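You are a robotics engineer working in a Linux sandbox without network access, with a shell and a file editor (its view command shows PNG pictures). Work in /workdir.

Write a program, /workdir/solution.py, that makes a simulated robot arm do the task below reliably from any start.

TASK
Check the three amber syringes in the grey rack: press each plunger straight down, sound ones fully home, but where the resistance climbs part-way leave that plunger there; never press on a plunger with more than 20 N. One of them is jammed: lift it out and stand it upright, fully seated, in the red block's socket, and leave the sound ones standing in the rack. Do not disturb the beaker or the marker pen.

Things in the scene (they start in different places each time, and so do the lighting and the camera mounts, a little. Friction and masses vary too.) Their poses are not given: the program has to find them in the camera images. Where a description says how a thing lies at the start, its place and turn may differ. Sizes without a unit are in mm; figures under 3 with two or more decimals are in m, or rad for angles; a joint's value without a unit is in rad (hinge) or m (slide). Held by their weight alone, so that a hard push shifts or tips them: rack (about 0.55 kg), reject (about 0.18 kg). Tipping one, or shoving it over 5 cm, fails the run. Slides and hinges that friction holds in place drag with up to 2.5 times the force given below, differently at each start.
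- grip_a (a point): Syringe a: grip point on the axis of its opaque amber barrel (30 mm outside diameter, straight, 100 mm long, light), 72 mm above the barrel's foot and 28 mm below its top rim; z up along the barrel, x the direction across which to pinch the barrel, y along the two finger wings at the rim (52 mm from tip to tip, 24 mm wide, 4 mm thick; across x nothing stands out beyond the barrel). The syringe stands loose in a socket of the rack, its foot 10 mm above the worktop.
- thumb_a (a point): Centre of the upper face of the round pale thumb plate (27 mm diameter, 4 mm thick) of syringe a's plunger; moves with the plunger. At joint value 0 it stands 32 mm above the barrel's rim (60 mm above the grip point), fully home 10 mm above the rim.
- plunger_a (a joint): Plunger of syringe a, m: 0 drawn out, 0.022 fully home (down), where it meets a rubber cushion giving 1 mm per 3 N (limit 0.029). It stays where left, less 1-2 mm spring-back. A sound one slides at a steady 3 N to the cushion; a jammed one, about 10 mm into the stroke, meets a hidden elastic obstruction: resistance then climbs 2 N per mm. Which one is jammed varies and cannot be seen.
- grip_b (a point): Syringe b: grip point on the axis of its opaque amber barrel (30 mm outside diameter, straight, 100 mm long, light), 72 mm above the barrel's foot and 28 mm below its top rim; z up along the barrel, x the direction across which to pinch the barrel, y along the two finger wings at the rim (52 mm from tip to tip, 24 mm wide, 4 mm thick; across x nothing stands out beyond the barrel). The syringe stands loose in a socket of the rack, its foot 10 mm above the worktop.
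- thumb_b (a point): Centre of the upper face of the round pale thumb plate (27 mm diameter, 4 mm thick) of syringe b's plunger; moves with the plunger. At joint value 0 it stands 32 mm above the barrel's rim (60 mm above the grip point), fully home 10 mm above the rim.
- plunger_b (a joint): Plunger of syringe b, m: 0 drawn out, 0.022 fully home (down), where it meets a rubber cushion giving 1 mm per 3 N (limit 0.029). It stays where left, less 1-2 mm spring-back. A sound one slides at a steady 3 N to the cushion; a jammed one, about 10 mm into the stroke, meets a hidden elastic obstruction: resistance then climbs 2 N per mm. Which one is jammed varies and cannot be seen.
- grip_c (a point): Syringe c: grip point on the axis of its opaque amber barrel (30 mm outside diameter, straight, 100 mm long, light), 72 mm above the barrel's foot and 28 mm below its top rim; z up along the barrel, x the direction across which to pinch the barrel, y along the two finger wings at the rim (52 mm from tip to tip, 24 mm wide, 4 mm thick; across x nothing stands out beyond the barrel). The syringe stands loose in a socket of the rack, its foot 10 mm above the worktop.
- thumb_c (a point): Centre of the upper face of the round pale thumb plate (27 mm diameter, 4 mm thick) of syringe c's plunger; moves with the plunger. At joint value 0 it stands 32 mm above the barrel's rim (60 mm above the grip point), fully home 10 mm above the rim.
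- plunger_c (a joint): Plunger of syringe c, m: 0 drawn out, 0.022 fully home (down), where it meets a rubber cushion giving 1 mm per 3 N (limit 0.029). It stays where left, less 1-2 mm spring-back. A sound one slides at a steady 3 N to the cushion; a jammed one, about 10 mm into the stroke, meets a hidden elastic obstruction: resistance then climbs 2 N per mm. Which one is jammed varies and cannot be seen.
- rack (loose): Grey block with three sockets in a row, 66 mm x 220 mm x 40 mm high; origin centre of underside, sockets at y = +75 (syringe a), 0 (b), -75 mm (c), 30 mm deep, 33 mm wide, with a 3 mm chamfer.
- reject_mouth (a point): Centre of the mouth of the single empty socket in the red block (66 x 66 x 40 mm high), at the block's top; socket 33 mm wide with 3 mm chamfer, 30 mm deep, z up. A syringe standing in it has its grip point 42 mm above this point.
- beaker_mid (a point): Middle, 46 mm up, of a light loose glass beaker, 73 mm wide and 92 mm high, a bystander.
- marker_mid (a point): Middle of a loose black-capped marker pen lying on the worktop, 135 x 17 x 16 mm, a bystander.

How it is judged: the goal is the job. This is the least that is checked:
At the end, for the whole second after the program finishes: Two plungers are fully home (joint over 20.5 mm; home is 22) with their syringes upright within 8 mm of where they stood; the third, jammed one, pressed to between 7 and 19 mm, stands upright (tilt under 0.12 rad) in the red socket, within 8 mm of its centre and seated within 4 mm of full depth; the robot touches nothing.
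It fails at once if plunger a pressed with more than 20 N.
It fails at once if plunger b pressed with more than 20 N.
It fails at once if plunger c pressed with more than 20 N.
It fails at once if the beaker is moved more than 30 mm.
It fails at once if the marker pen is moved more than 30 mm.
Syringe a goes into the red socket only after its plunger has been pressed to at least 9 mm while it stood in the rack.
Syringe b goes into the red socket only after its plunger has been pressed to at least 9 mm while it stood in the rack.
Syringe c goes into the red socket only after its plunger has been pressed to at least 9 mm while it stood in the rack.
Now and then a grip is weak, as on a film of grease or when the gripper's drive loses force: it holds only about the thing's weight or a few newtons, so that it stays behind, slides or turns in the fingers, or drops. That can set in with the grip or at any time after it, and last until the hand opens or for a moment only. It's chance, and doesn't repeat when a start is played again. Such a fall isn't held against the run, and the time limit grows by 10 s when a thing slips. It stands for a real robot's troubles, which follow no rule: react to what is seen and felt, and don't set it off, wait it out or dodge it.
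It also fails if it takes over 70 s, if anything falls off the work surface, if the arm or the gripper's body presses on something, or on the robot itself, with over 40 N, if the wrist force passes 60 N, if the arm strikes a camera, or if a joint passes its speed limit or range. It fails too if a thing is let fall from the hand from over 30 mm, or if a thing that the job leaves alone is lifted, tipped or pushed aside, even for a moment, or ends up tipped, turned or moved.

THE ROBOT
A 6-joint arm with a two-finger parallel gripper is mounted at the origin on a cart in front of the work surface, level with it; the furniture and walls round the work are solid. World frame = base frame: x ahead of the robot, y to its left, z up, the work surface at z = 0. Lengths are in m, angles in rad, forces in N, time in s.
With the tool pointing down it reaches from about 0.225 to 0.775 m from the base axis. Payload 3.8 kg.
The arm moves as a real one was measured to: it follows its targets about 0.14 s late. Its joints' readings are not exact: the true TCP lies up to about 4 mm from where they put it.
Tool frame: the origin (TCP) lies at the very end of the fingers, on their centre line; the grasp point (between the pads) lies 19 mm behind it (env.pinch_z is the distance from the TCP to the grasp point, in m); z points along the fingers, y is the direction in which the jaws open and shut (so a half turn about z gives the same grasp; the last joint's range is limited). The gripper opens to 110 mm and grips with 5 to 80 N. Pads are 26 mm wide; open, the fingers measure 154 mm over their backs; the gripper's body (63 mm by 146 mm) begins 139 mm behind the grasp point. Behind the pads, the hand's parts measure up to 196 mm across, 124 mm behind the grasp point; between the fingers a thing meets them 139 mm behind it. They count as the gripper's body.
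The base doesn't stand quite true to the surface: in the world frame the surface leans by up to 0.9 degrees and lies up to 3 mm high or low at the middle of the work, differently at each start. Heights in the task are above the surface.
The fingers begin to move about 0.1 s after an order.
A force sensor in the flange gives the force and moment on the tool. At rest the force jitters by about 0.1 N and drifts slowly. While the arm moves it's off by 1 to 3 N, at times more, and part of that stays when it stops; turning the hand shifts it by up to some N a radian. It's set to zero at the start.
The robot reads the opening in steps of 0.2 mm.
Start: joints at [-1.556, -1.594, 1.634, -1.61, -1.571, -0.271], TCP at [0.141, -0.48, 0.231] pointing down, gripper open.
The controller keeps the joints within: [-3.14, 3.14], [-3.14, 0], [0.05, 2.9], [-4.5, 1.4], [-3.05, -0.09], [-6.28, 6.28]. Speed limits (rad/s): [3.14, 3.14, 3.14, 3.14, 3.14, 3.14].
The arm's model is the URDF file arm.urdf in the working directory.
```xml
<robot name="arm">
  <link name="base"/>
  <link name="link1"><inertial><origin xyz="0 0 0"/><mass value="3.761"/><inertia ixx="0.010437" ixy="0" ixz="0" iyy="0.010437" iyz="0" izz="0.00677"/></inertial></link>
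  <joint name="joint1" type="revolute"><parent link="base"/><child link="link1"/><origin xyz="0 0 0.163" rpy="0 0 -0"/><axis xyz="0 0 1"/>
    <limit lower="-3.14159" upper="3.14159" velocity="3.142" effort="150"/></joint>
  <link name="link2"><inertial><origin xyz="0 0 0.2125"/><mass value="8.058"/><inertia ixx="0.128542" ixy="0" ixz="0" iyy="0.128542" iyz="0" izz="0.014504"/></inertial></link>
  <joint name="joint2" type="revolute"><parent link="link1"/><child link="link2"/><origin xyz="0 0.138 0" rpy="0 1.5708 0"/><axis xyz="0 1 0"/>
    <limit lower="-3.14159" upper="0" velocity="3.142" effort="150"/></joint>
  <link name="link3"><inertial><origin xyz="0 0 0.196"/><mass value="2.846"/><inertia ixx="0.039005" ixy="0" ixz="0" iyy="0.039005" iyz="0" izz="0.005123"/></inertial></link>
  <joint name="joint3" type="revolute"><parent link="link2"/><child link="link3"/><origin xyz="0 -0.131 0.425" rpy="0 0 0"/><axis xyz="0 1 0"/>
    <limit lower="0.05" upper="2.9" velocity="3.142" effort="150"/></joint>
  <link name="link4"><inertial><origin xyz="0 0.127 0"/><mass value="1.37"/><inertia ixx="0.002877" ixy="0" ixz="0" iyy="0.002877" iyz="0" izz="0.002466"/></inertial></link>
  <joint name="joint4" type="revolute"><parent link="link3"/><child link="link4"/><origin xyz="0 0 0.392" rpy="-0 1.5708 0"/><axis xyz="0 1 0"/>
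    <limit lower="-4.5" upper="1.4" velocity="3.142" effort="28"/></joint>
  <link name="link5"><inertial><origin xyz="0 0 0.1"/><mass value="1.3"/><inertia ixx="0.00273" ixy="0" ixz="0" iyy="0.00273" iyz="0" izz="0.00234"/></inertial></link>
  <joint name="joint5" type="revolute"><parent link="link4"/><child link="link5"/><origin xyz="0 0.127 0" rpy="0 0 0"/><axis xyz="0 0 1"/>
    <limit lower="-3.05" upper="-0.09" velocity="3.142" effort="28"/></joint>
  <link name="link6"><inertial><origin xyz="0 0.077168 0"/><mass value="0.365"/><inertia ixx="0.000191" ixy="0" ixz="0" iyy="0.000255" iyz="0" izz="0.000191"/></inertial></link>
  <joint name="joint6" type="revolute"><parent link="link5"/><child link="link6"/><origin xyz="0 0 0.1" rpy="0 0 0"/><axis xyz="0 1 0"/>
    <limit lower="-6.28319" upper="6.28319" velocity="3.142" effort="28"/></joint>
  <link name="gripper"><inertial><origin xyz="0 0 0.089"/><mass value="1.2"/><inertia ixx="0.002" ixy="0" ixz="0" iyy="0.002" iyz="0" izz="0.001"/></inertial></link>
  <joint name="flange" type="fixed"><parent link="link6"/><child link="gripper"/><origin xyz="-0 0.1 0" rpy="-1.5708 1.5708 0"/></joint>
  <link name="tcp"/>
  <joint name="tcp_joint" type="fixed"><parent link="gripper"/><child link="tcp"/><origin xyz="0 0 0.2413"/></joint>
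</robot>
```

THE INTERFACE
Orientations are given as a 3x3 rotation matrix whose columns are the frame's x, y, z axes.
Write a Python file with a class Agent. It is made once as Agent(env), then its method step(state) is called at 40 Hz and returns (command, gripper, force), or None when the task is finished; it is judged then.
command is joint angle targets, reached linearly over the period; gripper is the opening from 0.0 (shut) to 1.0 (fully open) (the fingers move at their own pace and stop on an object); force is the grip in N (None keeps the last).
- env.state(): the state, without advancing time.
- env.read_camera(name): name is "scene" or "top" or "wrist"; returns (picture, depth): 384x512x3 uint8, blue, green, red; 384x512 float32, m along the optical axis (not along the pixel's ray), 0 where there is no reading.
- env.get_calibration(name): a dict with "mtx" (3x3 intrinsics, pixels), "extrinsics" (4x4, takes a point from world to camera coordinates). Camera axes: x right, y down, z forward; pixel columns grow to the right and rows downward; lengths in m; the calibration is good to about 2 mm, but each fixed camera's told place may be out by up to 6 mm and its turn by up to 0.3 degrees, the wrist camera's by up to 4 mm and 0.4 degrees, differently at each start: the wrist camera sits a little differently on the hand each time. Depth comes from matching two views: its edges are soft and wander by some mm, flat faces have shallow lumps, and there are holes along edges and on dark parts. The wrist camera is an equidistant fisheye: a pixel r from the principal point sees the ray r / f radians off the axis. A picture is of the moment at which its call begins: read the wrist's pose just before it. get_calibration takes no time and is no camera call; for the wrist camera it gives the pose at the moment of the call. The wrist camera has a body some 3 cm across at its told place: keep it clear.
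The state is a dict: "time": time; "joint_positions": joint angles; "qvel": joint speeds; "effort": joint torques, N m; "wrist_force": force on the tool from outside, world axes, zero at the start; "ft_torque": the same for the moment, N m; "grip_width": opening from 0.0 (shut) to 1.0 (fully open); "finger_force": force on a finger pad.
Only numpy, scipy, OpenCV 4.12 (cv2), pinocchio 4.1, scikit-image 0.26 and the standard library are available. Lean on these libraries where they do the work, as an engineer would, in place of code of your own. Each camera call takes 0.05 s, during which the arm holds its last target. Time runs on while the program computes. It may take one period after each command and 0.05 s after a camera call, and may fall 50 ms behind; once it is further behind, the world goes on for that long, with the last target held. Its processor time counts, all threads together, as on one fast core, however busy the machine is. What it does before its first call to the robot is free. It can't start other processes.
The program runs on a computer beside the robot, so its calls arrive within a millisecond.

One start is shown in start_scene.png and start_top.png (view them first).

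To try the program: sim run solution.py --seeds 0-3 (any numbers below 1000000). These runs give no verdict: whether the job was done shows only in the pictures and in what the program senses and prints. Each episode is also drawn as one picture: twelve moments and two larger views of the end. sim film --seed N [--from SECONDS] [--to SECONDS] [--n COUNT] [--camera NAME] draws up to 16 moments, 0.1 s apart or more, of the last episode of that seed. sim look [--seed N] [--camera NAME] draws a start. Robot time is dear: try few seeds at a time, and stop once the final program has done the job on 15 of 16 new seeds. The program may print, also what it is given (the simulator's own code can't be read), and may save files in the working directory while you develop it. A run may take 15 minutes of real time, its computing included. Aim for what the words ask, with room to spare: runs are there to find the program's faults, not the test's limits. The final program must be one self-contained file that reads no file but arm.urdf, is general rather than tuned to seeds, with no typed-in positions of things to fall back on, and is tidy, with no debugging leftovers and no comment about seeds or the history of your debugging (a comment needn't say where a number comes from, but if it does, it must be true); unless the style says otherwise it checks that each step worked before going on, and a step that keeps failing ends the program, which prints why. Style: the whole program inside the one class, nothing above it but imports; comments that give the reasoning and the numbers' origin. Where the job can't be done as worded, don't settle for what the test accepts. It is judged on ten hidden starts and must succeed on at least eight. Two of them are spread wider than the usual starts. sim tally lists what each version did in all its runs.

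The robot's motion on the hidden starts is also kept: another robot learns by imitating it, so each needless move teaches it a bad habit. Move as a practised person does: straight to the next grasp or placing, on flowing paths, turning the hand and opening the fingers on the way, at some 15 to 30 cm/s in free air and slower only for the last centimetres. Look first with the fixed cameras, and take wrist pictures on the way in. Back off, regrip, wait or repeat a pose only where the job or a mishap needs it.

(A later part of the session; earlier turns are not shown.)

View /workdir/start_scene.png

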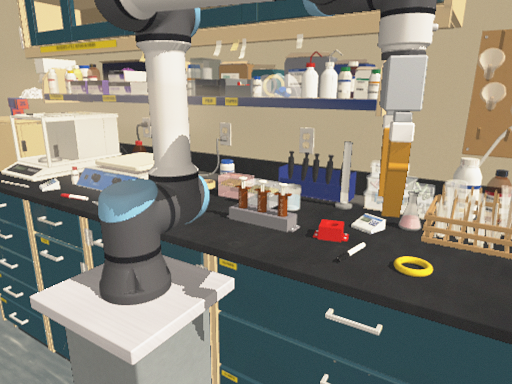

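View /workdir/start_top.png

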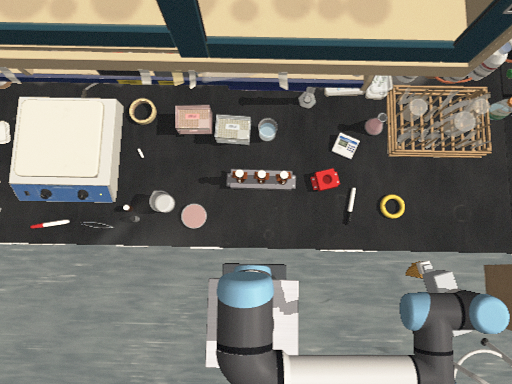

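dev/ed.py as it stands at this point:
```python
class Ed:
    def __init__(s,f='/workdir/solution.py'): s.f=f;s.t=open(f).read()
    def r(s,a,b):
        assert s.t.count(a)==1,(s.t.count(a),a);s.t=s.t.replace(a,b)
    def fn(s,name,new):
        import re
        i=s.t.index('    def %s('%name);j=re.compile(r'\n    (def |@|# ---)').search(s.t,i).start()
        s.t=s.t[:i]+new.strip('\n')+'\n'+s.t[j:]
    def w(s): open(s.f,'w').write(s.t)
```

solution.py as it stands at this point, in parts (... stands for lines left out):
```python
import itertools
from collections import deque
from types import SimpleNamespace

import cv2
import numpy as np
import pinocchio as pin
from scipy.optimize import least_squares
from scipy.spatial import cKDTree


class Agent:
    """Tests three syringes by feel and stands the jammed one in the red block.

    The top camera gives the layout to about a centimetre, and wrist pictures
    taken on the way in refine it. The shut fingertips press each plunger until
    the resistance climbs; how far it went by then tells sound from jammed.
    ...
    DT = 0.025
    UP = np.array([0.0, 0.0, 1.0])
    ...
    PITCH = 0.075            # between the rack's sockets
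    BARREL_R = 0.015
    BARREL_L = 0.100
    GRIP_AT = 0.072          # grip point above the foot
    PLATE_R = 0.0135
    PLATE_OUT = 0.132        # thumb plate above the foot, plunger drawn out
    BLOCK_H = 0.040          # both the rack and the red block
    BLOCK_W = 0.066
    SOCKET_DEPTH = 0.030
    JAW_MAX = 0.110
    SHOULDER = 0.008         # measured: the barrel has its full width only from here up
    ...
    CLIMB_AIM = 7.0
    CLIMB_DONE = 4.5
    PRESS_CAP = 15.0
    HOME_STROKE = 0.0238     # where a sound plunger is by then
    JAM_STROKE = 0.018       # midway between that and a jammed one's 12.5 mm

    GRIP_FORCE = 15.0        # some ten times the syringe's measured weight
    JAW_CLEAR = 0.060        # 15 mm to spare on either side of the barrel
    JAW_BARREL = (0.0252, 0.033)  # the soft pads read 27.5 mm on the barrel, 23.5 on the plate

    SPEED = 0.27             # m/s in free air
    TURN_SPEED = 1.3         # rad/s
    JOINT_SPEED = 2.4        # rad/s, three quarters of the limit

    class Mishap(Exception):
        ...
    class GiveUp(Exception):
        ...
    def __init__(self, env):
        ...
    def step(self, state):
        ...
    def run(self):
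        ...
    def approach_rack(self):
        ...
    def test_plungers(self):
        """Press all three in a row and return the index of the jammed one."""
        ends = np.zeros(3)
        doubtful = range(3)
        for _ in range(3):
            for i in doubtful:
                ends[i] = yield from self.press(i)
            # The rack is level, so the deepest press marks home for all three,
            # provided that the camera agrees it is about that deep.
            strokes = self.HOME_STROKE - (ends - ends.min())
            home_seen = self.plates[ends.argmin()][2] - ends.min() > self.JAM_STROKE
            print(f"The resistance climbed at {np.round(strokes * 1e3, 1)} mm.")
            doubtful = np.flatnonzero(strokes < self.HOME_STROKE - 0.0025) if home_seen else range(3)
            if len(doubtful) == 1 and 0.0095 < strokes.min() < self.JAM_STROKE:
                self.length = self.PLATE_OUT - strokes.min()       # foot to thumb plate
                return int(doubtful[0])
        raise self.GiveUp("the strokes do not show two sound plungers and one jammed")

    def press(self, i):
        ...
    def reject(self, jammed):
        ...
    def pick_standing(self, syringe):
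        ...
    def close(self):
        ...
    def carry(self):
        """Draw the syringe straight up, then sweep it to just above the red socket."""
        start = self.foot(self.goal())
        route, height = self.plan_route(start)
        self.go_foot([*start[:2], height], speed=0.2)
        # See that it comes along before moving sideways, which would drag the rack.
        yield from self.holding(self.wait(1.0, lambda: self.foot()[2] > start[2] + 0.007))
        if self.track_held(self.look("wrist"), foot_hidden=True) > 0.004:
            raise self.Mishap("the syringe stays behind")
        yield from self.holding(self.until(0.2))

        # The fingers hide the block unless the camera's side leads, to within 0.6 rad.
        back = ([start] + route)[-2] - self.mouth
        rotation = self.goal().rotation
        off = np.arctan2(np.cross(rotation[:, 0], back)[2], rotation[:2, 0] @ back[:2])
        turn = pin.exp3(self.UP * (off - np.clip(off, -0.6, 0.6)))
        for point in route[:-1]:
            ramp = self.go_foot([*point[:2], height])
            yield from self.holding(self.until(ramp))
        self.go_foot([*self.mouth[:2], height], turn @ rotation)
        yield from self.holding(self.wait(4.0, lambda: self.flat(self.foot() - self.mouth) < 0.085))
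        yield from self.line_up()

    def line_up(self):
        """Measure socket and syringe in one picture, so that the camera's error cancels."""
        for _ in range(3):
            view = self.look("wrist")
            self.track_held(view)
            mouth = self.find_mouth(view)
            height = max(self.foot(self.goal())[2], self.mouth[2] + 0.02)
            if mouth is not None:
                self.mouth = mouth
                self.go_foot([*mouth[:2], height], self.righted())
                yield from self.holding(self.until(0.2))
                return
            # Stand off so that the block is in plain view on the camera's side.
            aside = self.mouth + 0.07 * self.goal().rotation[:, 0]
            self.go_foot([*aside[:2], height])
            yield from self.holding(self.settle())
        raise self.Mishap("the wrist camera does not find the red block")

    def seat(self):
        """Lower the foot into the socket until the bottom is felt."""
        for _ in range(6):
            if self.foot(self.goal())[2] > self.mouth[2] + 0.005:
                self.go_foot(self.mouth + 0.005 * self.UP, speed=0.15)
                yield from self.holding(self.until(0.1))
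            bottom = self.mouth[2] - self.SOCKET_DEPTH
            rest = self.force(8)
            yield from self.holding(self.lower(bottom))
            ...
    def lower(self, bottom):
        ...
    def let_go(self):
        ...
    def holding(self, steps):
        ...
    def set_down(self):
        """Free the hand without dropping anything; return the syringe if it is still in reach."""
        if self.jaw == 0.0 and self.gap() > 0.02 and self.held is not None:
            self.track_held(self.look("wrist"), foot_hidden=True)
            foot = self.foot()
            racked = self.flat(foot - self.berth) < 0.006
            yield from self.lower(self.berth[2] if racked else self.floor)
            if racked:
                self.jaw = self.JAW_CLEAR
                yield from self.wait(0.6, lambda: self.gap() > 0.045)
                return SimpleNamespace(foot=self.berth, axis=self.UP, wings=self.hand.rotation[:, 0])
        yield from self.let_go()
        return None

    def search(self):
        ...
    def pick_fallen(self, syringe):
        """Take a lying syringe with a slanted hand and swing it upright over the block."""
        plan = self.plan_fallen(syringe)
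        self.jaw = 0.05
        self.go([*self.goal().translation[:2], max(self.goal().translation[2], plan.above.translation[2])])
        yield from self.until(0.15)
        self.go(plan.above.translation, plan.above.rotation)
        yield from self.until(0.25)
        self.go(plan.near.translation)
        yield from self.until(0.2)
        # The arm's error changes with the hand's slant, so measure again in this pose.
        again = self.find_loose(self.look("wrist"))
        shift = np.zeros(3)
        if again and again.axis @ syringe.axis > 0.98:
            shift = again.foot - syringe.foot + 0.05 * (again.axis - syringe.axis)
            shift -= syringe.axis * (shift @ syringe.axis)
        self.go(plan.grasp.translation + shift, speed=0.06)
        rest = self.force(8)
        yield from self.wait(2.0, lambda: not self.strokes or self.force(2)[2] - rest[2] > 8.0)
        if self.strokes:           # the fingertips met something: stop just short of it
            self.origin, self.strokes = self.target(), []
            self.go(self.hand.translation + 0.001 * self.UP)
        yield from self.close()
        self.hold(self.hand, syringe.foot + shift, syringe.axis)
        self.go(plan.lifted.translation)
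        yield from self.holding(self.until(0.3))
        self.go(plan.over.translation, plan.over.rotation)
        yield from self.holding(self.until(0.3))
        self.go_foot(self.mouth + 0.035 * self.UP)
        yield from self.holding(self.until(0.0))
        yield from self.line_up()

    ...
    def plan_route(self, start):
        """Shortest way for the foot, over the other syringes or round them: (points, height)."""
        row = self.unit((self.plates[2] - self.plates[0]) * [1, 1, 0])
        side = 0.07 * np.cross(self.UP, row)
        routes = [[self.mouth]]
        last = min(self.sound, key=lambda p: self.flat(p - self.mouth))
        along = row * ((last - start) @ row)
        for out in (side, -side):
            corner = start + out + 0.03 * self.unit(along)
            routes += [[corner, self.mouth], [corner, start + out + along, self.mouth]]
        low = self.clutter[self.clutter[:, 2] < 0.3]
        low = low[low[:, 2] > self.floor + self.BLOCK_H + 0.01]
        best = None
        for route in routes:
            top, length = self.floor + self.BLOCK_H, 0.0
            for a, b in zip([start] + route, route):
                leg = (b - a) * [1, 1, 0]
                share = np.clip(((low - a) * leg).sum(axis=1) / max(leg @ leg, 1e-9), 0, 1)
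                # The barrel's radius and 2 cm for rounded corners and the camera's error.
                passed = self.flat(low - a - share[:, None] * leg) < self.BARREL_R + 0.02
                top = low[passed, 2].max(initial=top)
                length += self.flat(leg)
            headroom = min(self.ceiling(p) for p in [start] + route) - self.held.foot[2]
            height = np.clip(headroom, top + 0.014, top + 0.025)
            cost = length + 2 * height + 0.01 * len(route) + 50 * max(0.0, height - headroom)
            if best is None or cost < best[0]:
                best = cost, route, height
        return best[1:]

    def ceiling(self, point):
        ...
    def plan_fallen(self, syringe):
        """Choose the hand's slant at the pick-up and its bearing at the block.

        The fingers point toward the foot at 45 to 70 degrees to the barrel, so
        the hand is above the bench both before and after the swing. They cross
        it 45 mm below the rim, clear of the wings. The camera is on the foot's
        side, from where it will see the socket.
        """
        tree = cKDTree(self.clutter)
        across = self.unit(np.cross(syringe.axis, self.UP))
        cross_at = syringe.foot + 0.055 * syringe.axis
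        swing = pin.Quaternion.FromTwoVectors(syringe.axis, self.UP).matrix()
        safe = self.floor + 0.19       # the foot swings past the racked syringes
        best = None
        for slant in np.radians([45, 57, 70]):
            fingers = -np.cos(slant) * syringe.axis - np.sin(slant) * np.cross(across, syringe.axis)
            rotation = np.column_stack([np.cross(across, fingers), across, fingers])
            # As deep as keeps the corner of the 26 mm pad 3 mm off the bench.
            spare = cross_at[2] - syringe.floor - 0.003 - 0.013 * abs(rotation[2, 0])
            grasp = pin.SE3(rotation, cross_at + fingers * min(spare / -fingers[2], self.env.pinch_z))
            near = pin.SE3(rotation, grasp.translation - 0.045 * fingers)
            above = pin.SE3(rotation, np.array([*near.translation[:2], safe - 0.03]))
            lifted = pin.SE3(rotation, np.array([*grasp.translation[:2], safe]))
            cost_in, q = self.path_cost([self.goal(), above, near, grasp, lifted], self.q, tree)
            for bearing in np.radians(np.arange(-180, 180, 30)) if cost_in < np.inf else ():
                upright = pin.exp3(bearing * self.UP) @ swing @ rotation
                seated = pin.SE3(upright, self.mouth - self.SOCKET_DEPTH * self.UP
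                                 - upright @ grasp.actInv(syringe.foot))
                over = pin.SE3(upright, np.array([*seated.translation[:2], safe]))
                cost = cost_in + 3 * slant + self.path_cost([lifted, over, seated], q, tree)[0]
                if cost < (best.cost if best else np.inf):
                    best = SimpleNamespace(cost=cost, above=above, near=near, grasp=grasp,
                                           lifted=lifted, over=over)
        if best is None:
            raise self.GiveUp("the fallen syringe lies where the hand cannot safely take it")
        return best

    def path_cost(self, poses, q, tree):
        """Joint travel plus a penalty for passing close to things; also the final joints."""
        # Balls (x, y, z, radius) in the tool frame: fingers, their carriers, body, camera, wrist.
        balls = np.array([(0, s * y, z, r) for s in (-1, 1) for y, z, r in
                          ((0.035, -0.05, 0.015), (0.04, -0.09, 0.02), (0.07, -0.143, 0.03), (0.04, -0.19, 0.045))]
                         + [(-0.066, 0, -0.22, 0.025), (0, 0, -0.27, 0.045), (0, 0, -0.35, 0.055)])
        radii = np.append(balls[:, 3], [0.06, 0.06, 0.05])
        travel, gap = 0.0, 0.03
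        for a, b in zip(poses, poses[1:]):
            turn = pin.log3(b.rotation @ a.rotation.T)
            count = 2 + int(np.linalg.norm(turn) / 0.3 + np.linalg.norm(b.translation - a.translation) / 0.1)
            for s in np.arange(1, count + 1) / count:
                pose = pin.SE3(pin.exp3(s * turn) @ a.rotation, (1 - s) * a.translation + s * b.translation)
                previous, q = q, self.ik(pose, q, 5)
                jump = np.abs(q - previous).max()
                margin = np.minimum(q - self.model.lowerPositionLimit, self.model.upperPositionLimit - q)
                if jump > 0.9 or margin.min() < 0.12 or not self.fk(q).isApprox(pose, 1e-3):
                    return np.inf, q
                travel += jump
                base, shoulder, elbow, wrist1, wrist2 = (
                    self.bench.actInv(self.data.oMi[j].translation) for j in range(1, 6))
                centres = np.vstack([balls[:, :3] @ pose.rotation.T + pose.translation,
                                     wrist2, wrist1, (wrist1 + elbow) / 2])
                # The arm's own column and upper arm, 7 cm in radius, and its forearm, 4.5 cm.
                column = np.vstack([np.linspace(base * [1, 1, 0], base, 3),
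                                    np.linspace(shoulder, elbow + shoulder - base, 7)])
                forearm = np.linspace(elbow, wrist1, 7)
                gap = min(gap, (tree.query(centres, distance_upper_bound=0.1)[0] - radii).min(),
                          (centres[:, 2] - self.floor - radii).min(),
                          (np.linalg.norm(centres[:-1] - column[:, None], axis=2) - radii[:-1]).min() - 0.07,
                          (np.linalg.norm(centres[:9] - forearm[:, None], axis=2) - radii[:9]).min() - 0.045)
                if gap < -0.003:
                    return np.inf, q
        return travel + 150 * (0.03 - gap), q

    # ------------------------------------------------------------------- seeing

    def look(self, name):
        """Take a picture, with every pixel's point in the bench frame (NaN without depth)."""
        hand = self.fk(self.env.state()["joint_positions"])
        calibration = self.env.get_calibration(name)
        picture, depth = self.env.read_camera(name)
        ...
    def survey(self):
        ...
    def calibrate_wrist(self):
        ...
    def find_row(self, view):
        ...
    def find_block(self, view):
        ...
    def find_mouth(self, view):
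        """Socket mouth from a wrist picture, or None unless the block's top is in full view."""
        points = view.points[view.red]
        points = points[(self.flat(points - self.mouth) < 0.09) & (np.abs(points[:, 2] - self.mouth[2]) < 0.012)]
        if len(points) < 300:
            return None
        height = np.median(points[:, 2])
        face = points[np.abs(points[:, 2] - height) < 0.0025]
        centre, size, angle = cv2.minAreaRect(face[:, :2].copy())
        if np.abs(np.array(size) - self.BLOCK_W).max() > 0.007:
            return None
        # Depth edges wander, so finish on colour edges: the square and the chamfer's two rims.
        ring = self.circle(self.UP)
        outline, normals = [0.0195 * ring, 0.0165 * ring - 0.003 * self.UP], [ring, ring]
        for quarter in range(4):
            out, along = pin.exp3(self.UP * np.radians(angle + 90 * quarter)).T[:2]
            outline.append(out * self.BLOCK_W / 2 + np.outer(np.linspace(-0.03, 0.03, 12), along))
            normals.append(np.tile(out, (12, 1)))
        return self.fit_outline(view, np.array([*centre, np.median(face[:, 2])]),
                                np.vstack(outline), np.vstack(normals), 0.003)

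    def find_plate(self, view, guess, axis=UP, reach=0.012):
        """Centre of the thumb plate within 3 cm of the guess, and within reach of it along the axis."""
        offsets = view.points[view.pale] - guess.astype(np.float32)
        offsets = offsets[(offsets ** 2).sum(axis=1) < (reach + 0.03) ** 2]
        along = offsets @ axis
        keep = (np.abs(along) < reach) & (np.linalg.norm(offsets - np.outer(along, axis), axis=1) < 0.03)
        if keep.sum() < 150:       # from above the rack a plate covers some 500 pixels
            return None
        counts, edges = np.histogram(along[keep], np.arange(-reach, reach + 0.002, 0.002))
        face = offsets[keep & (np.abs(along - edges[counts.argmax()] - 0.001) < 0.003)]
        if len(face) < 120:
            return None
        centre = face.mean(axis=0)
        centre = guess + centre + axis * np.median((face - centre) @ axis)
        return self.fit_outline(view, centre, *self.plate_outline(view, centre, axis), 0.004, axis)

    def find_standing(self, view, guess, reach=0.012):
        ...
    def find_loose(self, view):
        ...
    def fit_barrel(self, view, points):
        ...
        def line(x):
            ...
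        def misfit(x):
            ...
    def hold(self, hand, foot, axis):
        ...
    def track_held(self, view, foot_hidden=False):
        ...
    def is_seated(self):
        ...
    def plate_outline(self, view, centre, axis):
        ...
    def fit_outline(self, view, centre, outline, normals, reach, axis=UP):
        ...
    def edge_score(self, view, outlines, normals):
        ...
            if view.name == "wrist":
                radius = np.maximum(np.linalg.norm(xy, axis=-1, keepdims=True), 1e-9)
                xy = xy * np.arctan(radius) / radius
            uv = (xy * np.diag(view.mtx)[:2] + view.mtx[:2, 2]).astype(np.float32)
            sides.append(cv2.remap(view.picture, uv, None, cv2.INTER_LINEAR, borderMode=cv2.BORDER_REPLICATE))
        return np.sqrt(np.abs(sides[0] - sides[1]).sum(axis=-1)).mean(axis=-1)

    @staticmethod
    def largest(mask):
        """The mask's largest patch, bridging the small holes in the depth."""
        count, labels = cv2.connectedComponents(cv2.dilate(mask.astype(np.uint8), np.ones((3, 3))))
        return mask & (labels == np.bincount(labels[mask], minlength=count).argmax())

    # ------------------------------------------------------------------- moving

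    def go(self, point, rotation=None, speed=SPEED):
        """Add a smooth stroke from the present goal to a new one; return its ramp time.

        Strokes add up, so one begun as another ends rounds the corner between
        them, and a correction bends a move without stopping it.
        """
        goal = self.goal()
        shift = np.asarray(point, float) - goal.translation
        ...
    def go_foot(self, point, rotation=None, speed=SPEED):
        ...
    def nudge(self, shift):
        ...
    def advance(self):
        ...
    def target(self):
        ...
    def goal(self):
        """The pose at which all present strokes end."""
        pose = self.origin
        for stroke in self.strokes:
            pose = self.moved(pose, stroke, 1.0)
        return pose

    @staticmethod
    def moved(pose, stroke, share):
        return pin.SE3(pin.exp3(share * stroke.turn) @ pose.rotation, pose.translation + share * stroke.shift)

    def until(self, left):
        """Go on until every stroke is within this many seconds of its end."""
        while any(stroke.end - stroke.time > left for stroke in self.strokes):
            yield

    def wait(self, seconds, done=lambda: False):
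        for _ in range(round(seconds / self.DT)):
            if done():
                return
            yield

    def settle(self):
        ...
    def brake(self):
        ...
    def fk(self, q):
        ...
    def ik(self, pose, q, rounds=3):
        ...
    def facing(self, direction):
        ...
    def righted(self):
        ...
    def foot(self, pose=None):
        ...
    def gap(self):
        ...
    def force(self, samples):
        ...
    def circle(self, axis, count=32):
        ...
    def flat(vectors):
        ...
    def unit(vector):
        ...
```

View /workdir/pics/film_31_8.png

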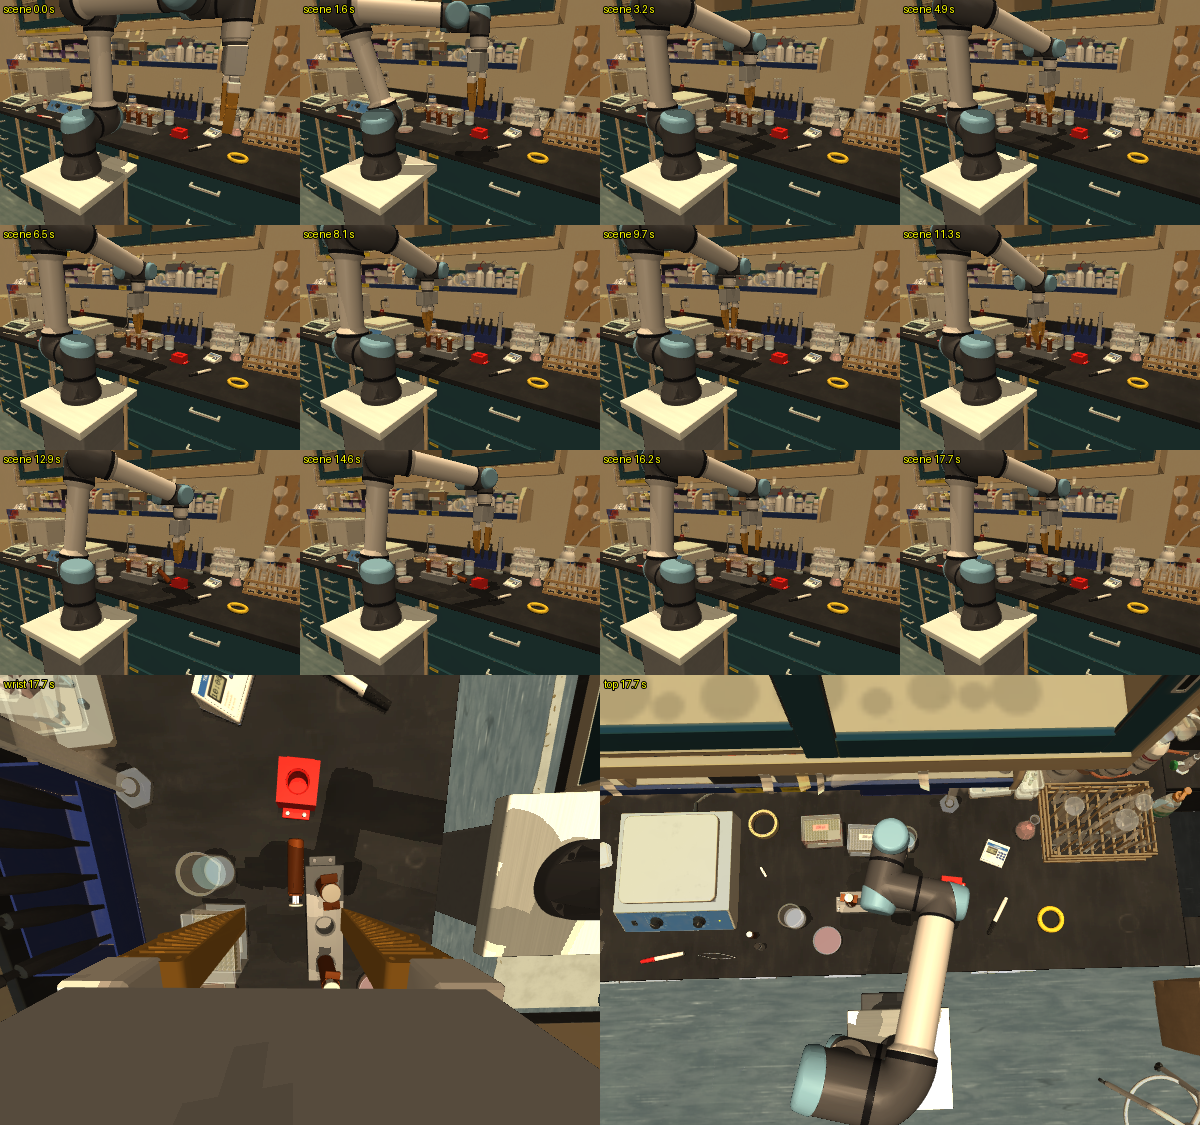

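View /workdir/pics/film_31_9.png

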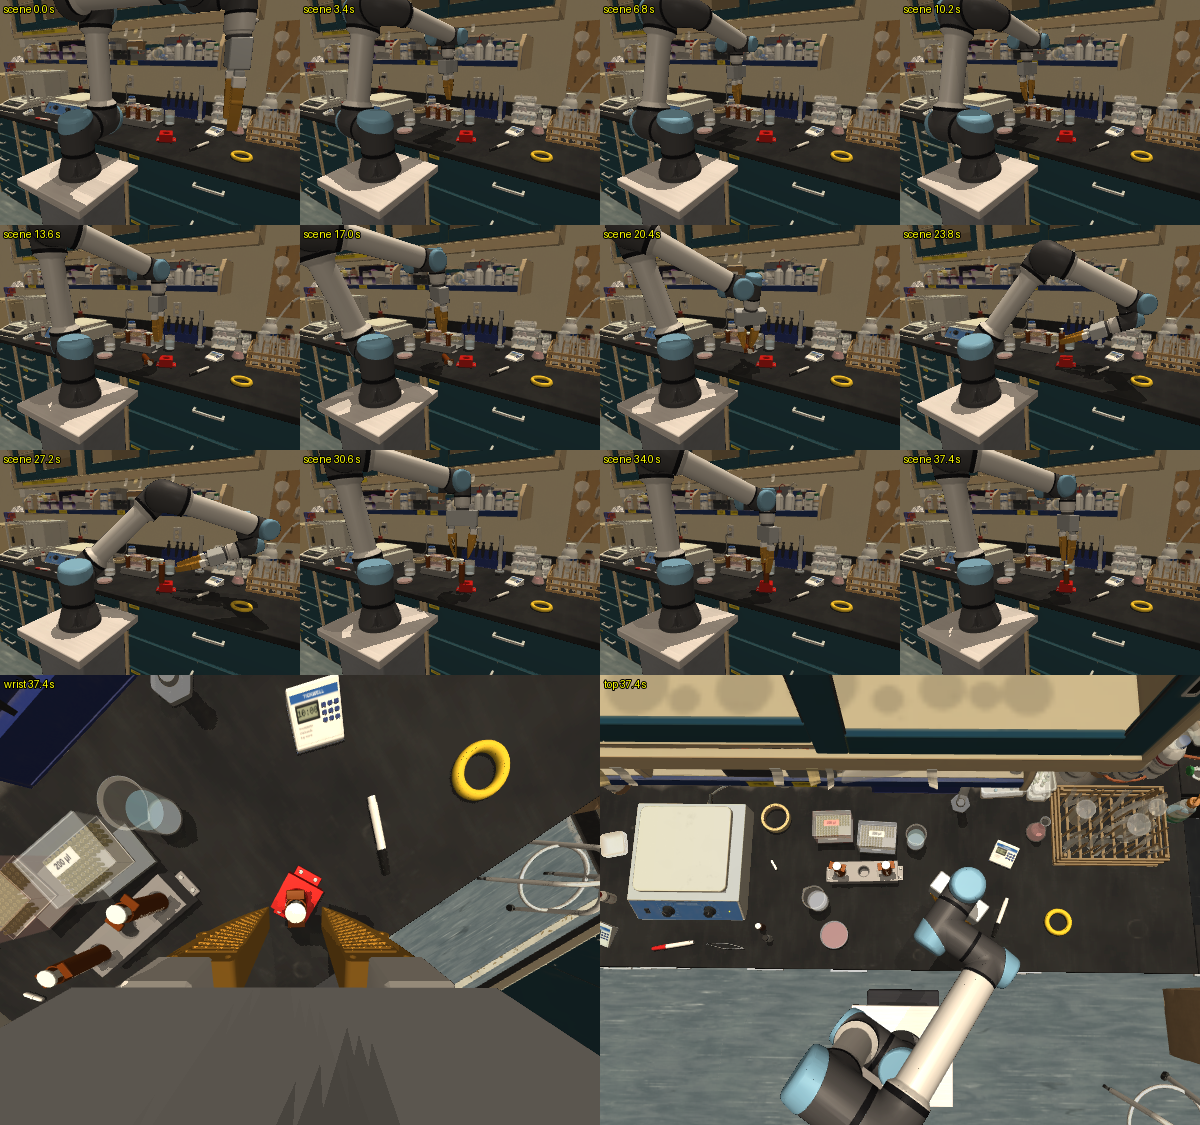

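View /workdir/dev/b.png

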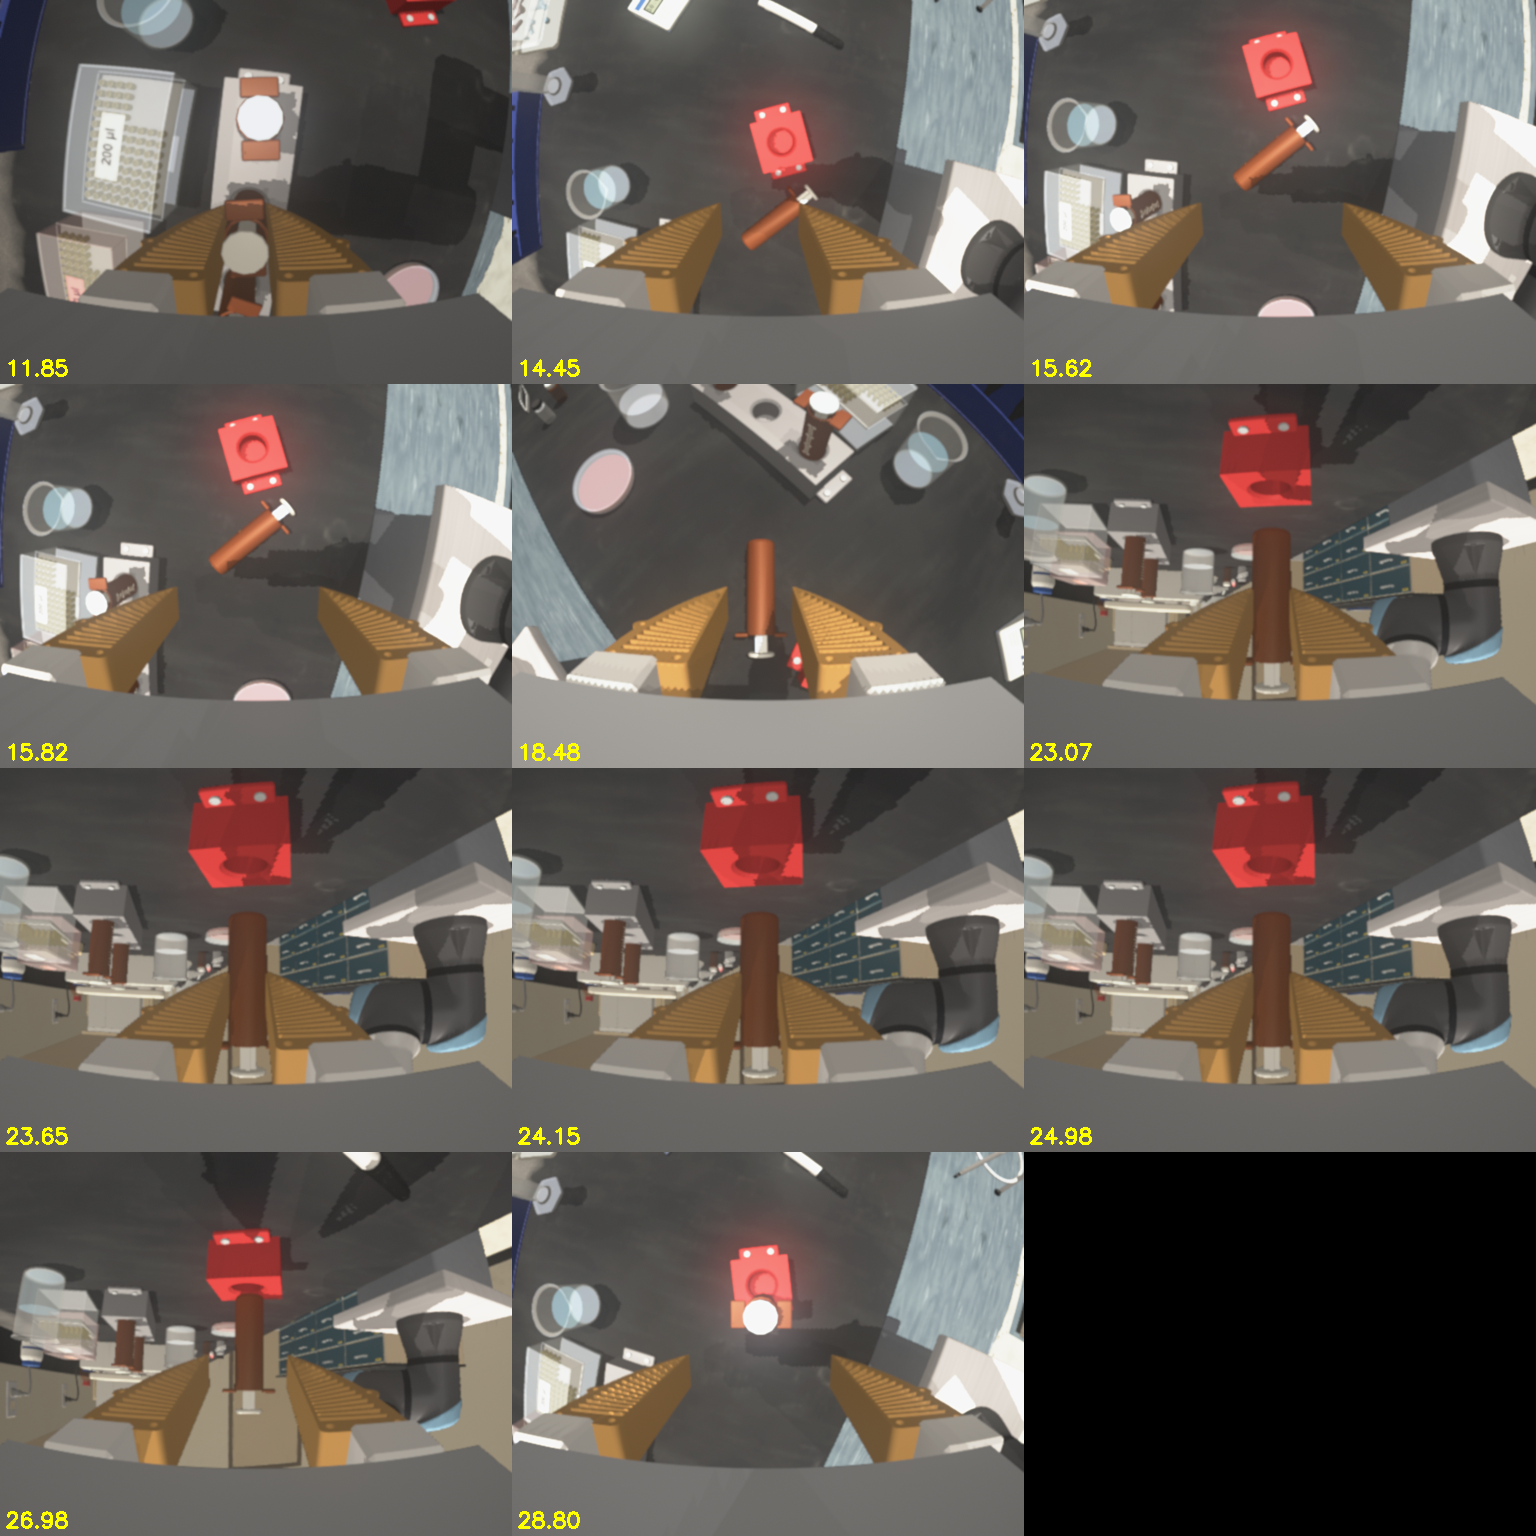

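```bash
cd /workdir/dev; python3 - <<'E'
from ed import Ed
e=Ed()
e.r("""        height = np.median(points[:, 2])
        face = points[np.abs(points[:, 2] - height) < 0.0025]
""","""        face = points[np.abs(points[:, 2] - self.commonest(points[:, 2])) < 0.0025]
""")
e.r("""        counts, edges = np.histogram(along[keep], np.arange(-reach, reach + 0.002, 0.002))
        face = offsets[keep & (np.abs(along - edges[counts.argmax()] - 0.001) < 0.003)]
""","""        face = offsets[keep & (np.abs(along - self.commonest(along[keep])) < 0.003)]
""")
e.r("np.array([*centre, np.median(face[:, 2])])","np.array([*centre, self.commonest(face[:, 2])])")
e.r('''    @staticmethod
    def largest(''','''    @staticmethod
    def commonest(heights):
        """The level of the flat face among these heights: the middle of their fullest 3 mm."""
        heights = np.sort(heights)
        ends = np.searchsorted(heights, heights + 0.003)
        first = (ends - np.arange(len(heights))).argmax()
        return np.median(heights[first:ends[first]])

    @staticmethod
    def largest(''')
e.fn('line_up','''
    def line_up(self):
        """Measure socket and syringe in one picture, so that the camera's error cancels."""
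        for _ in range(4):
            view = self.look("wrist")
            slip = self.track_held(view)
            mouth = self.find_mouth(view)
            height = max(self.foot(self.goal())[2], self.mouth[2] + 0.014)
            if mouth is None:
                # Stand off so that the block is in plain view on the camera's side.
                aside = self.mouth + 0.02 * self.UP + 0.07 * self.goal().rotation[:, 0]
                self.go_foot([*aside[:2], max(height, aside[2])])
            else:
                self.mouth = mouth
                self.go_foot([*mouth[:2], height], self.righted())
                if slip < 0.012:
                    yield from self.holding(self.until(0.2))
                    return
                print("The syringe has slipped in the fingers; measuring it again.")
            yield from self.holding(self.settle())
        raise self.Mishap("the wrist camera cannot line the syringe up with the red block")
''')
e.r("self.foot()[2] > start[2] + 0.007","self.foot()[2] > start[2] + 0.016")
e.r("""            yield from self.lower(self.berth[2] if racked else self.floor)
""","""            bottom = self.berth[2] if racked else self.floor
            if foot[2] > bottom + 0.004:
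                yield from self.lower(bottom)
""")
e.r("side = 0.07 *","side = 0.08 *")
e.r("""        self.go_foot(self.mouth + 0.035 * self.UP)
        yield from self.holding(self.until(0.0))
""","""        self.go_foot(self.mouth + 0.03 * self.UP, speed=0.15)
        yield from self.holding(self.until(0.25))      # from lower down the block's top is seen edge-on
""")
e.r("        self.jaw = 0.05\n","        self.jaw = self.JAW_TIGHT\n")
e.r("    JAW_BARREL =","    JAW_TIGHT = 0.044        # for a syringe that lies among other things\n    JAW_BARREL =")
e.r("""        side, from where it will see the socket.
""","""        side, from where it will see the socket. A roll about the barrel leans
        the hand away from anything tall beside it.
""")
e.r("        across = self.unit(np.cross(syringe.axis, self.UP))\n","        level = self.unit(np.cross(syringe.axis, self.UP))\n")
e.r("""        for slant in np.radians([45, 57, 70]):
""","""        for slant, roll in itertools.product(np.radians([45, 57, 70]), np.radians([0, -10, 10, -20, 20])):
            across = pin.exp3(roll * syringe.axis) @ level
""")
e.r("""            # As deep as keeps the corner of the 26 mm pad 3 mm off the bench.
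            spare = cross_at[2] - syringe.floor - 0.003 - 0.013 * abs(rotation[2, 0])
""","""            # As deep as keeps the lowest corner of the 26 mm pads 2 mm off the bench.
            spare = cross_at[2] - syringe.floor - 0.002 - np.abs(rotation[2, :2]) @ [0.013, self.JAW_TIGHT / 2]
            if spare < 0.0:        # the tips would not reach the barrel's widest part
                continue
""")
e.r("""            for bearing in np.radians(np.arange(-180, 180, 30)) if cost_in < np.inf else ():
""","""            cost_in += 4 * slant + 3 * abs(roll)
            if cost_in >= (best.cost if best else np.inf):
                continue
            for bearing in np.radians(np.arange(-180, 180, 30)):
""")
e.r("cost = cost_in + 3 * slant + self","cost = cost_in + self")
e.r("""        balls = np.array([(0, s * y, z, r) for s in (-1, 1) for y, z, r in
                          ((0.035, -0.05, 0.015), (0.04, -0.09, 0.02), (0.07, -0.143, 0.03), (0.04, -0.19, 0.045))]
""","""        half = ((0.028, -0.02, 0.006), (0.032, -0.045, 0.013), (0.037, -0.07, 0.016),
                (0.041, -0.1, 0.02), (0.044, -0.135, 0.024), (0.04, -0.19, 0.048))
        balls = np.array([(0, s * y, z, r) for s in (-1, 1) for y, z, r in half]
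""")
e.r("travel, gap = 0.0, 0.03","travel, gaps = 0.0, np.full(len(radii), 0.03)")
i=e.t.index("                gap = min(gap, (tree");j=e.t.index("    # ------------------------------------------------------------------- seeing")
e.t=e.t[:i]+'''                room = np.minimum(tree.query(centres, distance_upper_bound=0.1)[0], centres[:, 2] - self.floor)
                room[:-1] = np.minimum(room[:-1], cdist(centres[:-1], column).min(axis=1) - 0.07)
                room[:-5] = np.minimum(room[:-5], cdist(centres[:-5], forearm).min(axis=1) - 0.045)
                gaps = np.minimum(gaps, room - radii)
                if gaps.min() < 0.0:
                    return np.inf, q
        return travel + 2 * ((1 - gaps / 0.03) ** 2).sum(), q

'''+e.t[j:]
e.r("from scipy.spatial import cKDTree\n","from scipy.spatial import cKDTree\nfrom scipy.spatial.distance import cdist\n")
e.r("self.HOME_STROKE - 0.0025","self.HOME_STROKE - 0.002")
e.w()
E
cd ..; cat > dev/o2.py <<'E'
import sys,pickle,glob,time,numpy as np,cv2;sys.path[:0]=['.','dev']
from solution import Agent;from types import SimpleNamespace as NS
np.set_printoptions(precision=1,suppress=True,linewidth=200)
def load(f):
    L,P,S=pickle.load(open(f,'rb'));a=Agent(NS(pinch_z=.0189));vars(a).update(S)
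    return a,[NS(**dict(p,t=t,picture=p['picture'].astype('f4'))) for t,p in P if p['name']=='wrist']
if __name__=='__main__':
  a,W=load('dev/r_27000.pkl');s=a.find_loose(W[-1]);t=time.time()
  try:p=a.plan_fallen(s);print(p.cost,p.grasp,time.time()-t)
  except Exception as e:print(repr(e))
  a,W=load('dev/r_72156.pkl')
  for v in W: m=a.find_mouth(v);print(round(v.t,1),None if m is None else (m-a.mouth)*1e3)
  for f in glob.glob('dev/r_*.pkl'):
    a,W=load(f);o=[[],[],[]]
    for v in W[:4]:
        h=cv2.cvtColor(v.picture.astype('u1'),cv2.COLOR_BGR2HSV).astype(int);h[...,0]=(h[...,0]+90)%180-90;z=v.points[...,2]
        for p in a.plates:
            r=a.flat(v.points-p);o[0]+=[h[(r<8e-3)&(z>p[2]-.026)&(z<p[2]+.003)]];o[1]+=[h[(r>.018)&(r<.023)&(abs(z-p[2]+.032)<.002)]]
        r=a.flat(v.points-a.mouth);o[2]+=[h[(r>.022)&(r<.029)&(abs(z-a.mouth[2])<.003)]]
    print(*[np.percentile(np.vstack(x),[10,90],axis=0).T.astype(int).tolist() for x in o])
E
python3 dev/o2.py
```

```text
17.746390741882095   R =
 -0.079572   0.940686  -0.329815
  0.976963 0.00786801  -0.213264
 -0.198019  -0.339186  -0.919642
  p =   0.531354 -0.0387057  0.0101008
 0.052895545959472656
0.0 None
11.8 None
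14.4 [-0.8  0.5  0.7]
15.6 [-0.9  0.   0.7]
15.8 [-1.1 -0.1  0.6]
18.5 None
23.1 [0.3 1.1 3. ]
23.6 [0.  1.8 2.9]
24.1 None
25.0 [0.2 1.8 3. ]
27.0 None
28.8 None
[[18, 30], [1, 45], [207, 247]] [[9, 10], [124, 148], [162, 204]] [[1, 1], [177, 182], [227, 239]]
[[0, 30], [0, 43], [175, 247]] [[10, 10], [141, 156], [103, 198]] [[1, 1], [160, 168], [232, 239]]
[[20, 30], [3, 6], [246, 247]] [[9, 10], [145, 161], [91, 164]] [[1, 1], [176, 179], [223, 226]]
[[0, 0], [0, 0], [247, 247]] [[10, 14], [113, 155], [101, 241]] [[1, 1], [168, 175], [159, 198]]
[[-90, 24], [1, 19], [224, 247]] [[10, 11], [139, 157], [131, 216]] [[1, 2], [152, 159], [244, 245]]
[[-90, 21], [1, 33], [206, 247]] [[8, 10], [113, 153], [108, 190]] [[1, 1], [161, 177], [236, 244]]
[[0, 21], [0, 30], [156, 247]] [[10, 11], [138, 160], [111, 226]] [[1, 2], [129, 164], [246, 247]]
[[0, 30], [0, 30], [161, 247]] [[10, 13], [116, 148], [84, 236]] [[1, 1], [146, 157], [245, 246]]
[[0, 40], [0, 50], [215, 247]] [[9, 12], [137, 167], [128, 237]] [[2, 2], [150, 159], [245, 245]]
[[0, 30], [0, 26], [179, 247]] [[10, 11], [130, 154], [93, 179]] [[1, 1], [166, 170], [241, 243]]
[[0, 23], [0, 32], [229, 247]] [[10, 13], [129, 157], [125, 239]] [[1, 2], [157, 166], [243, 245]]
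[[-72, 20], [5, 34], [174, 243]] [[9, 10], [116, 159], [135, 193]] [[1, 2], [135, 145], [247, 247]]
```

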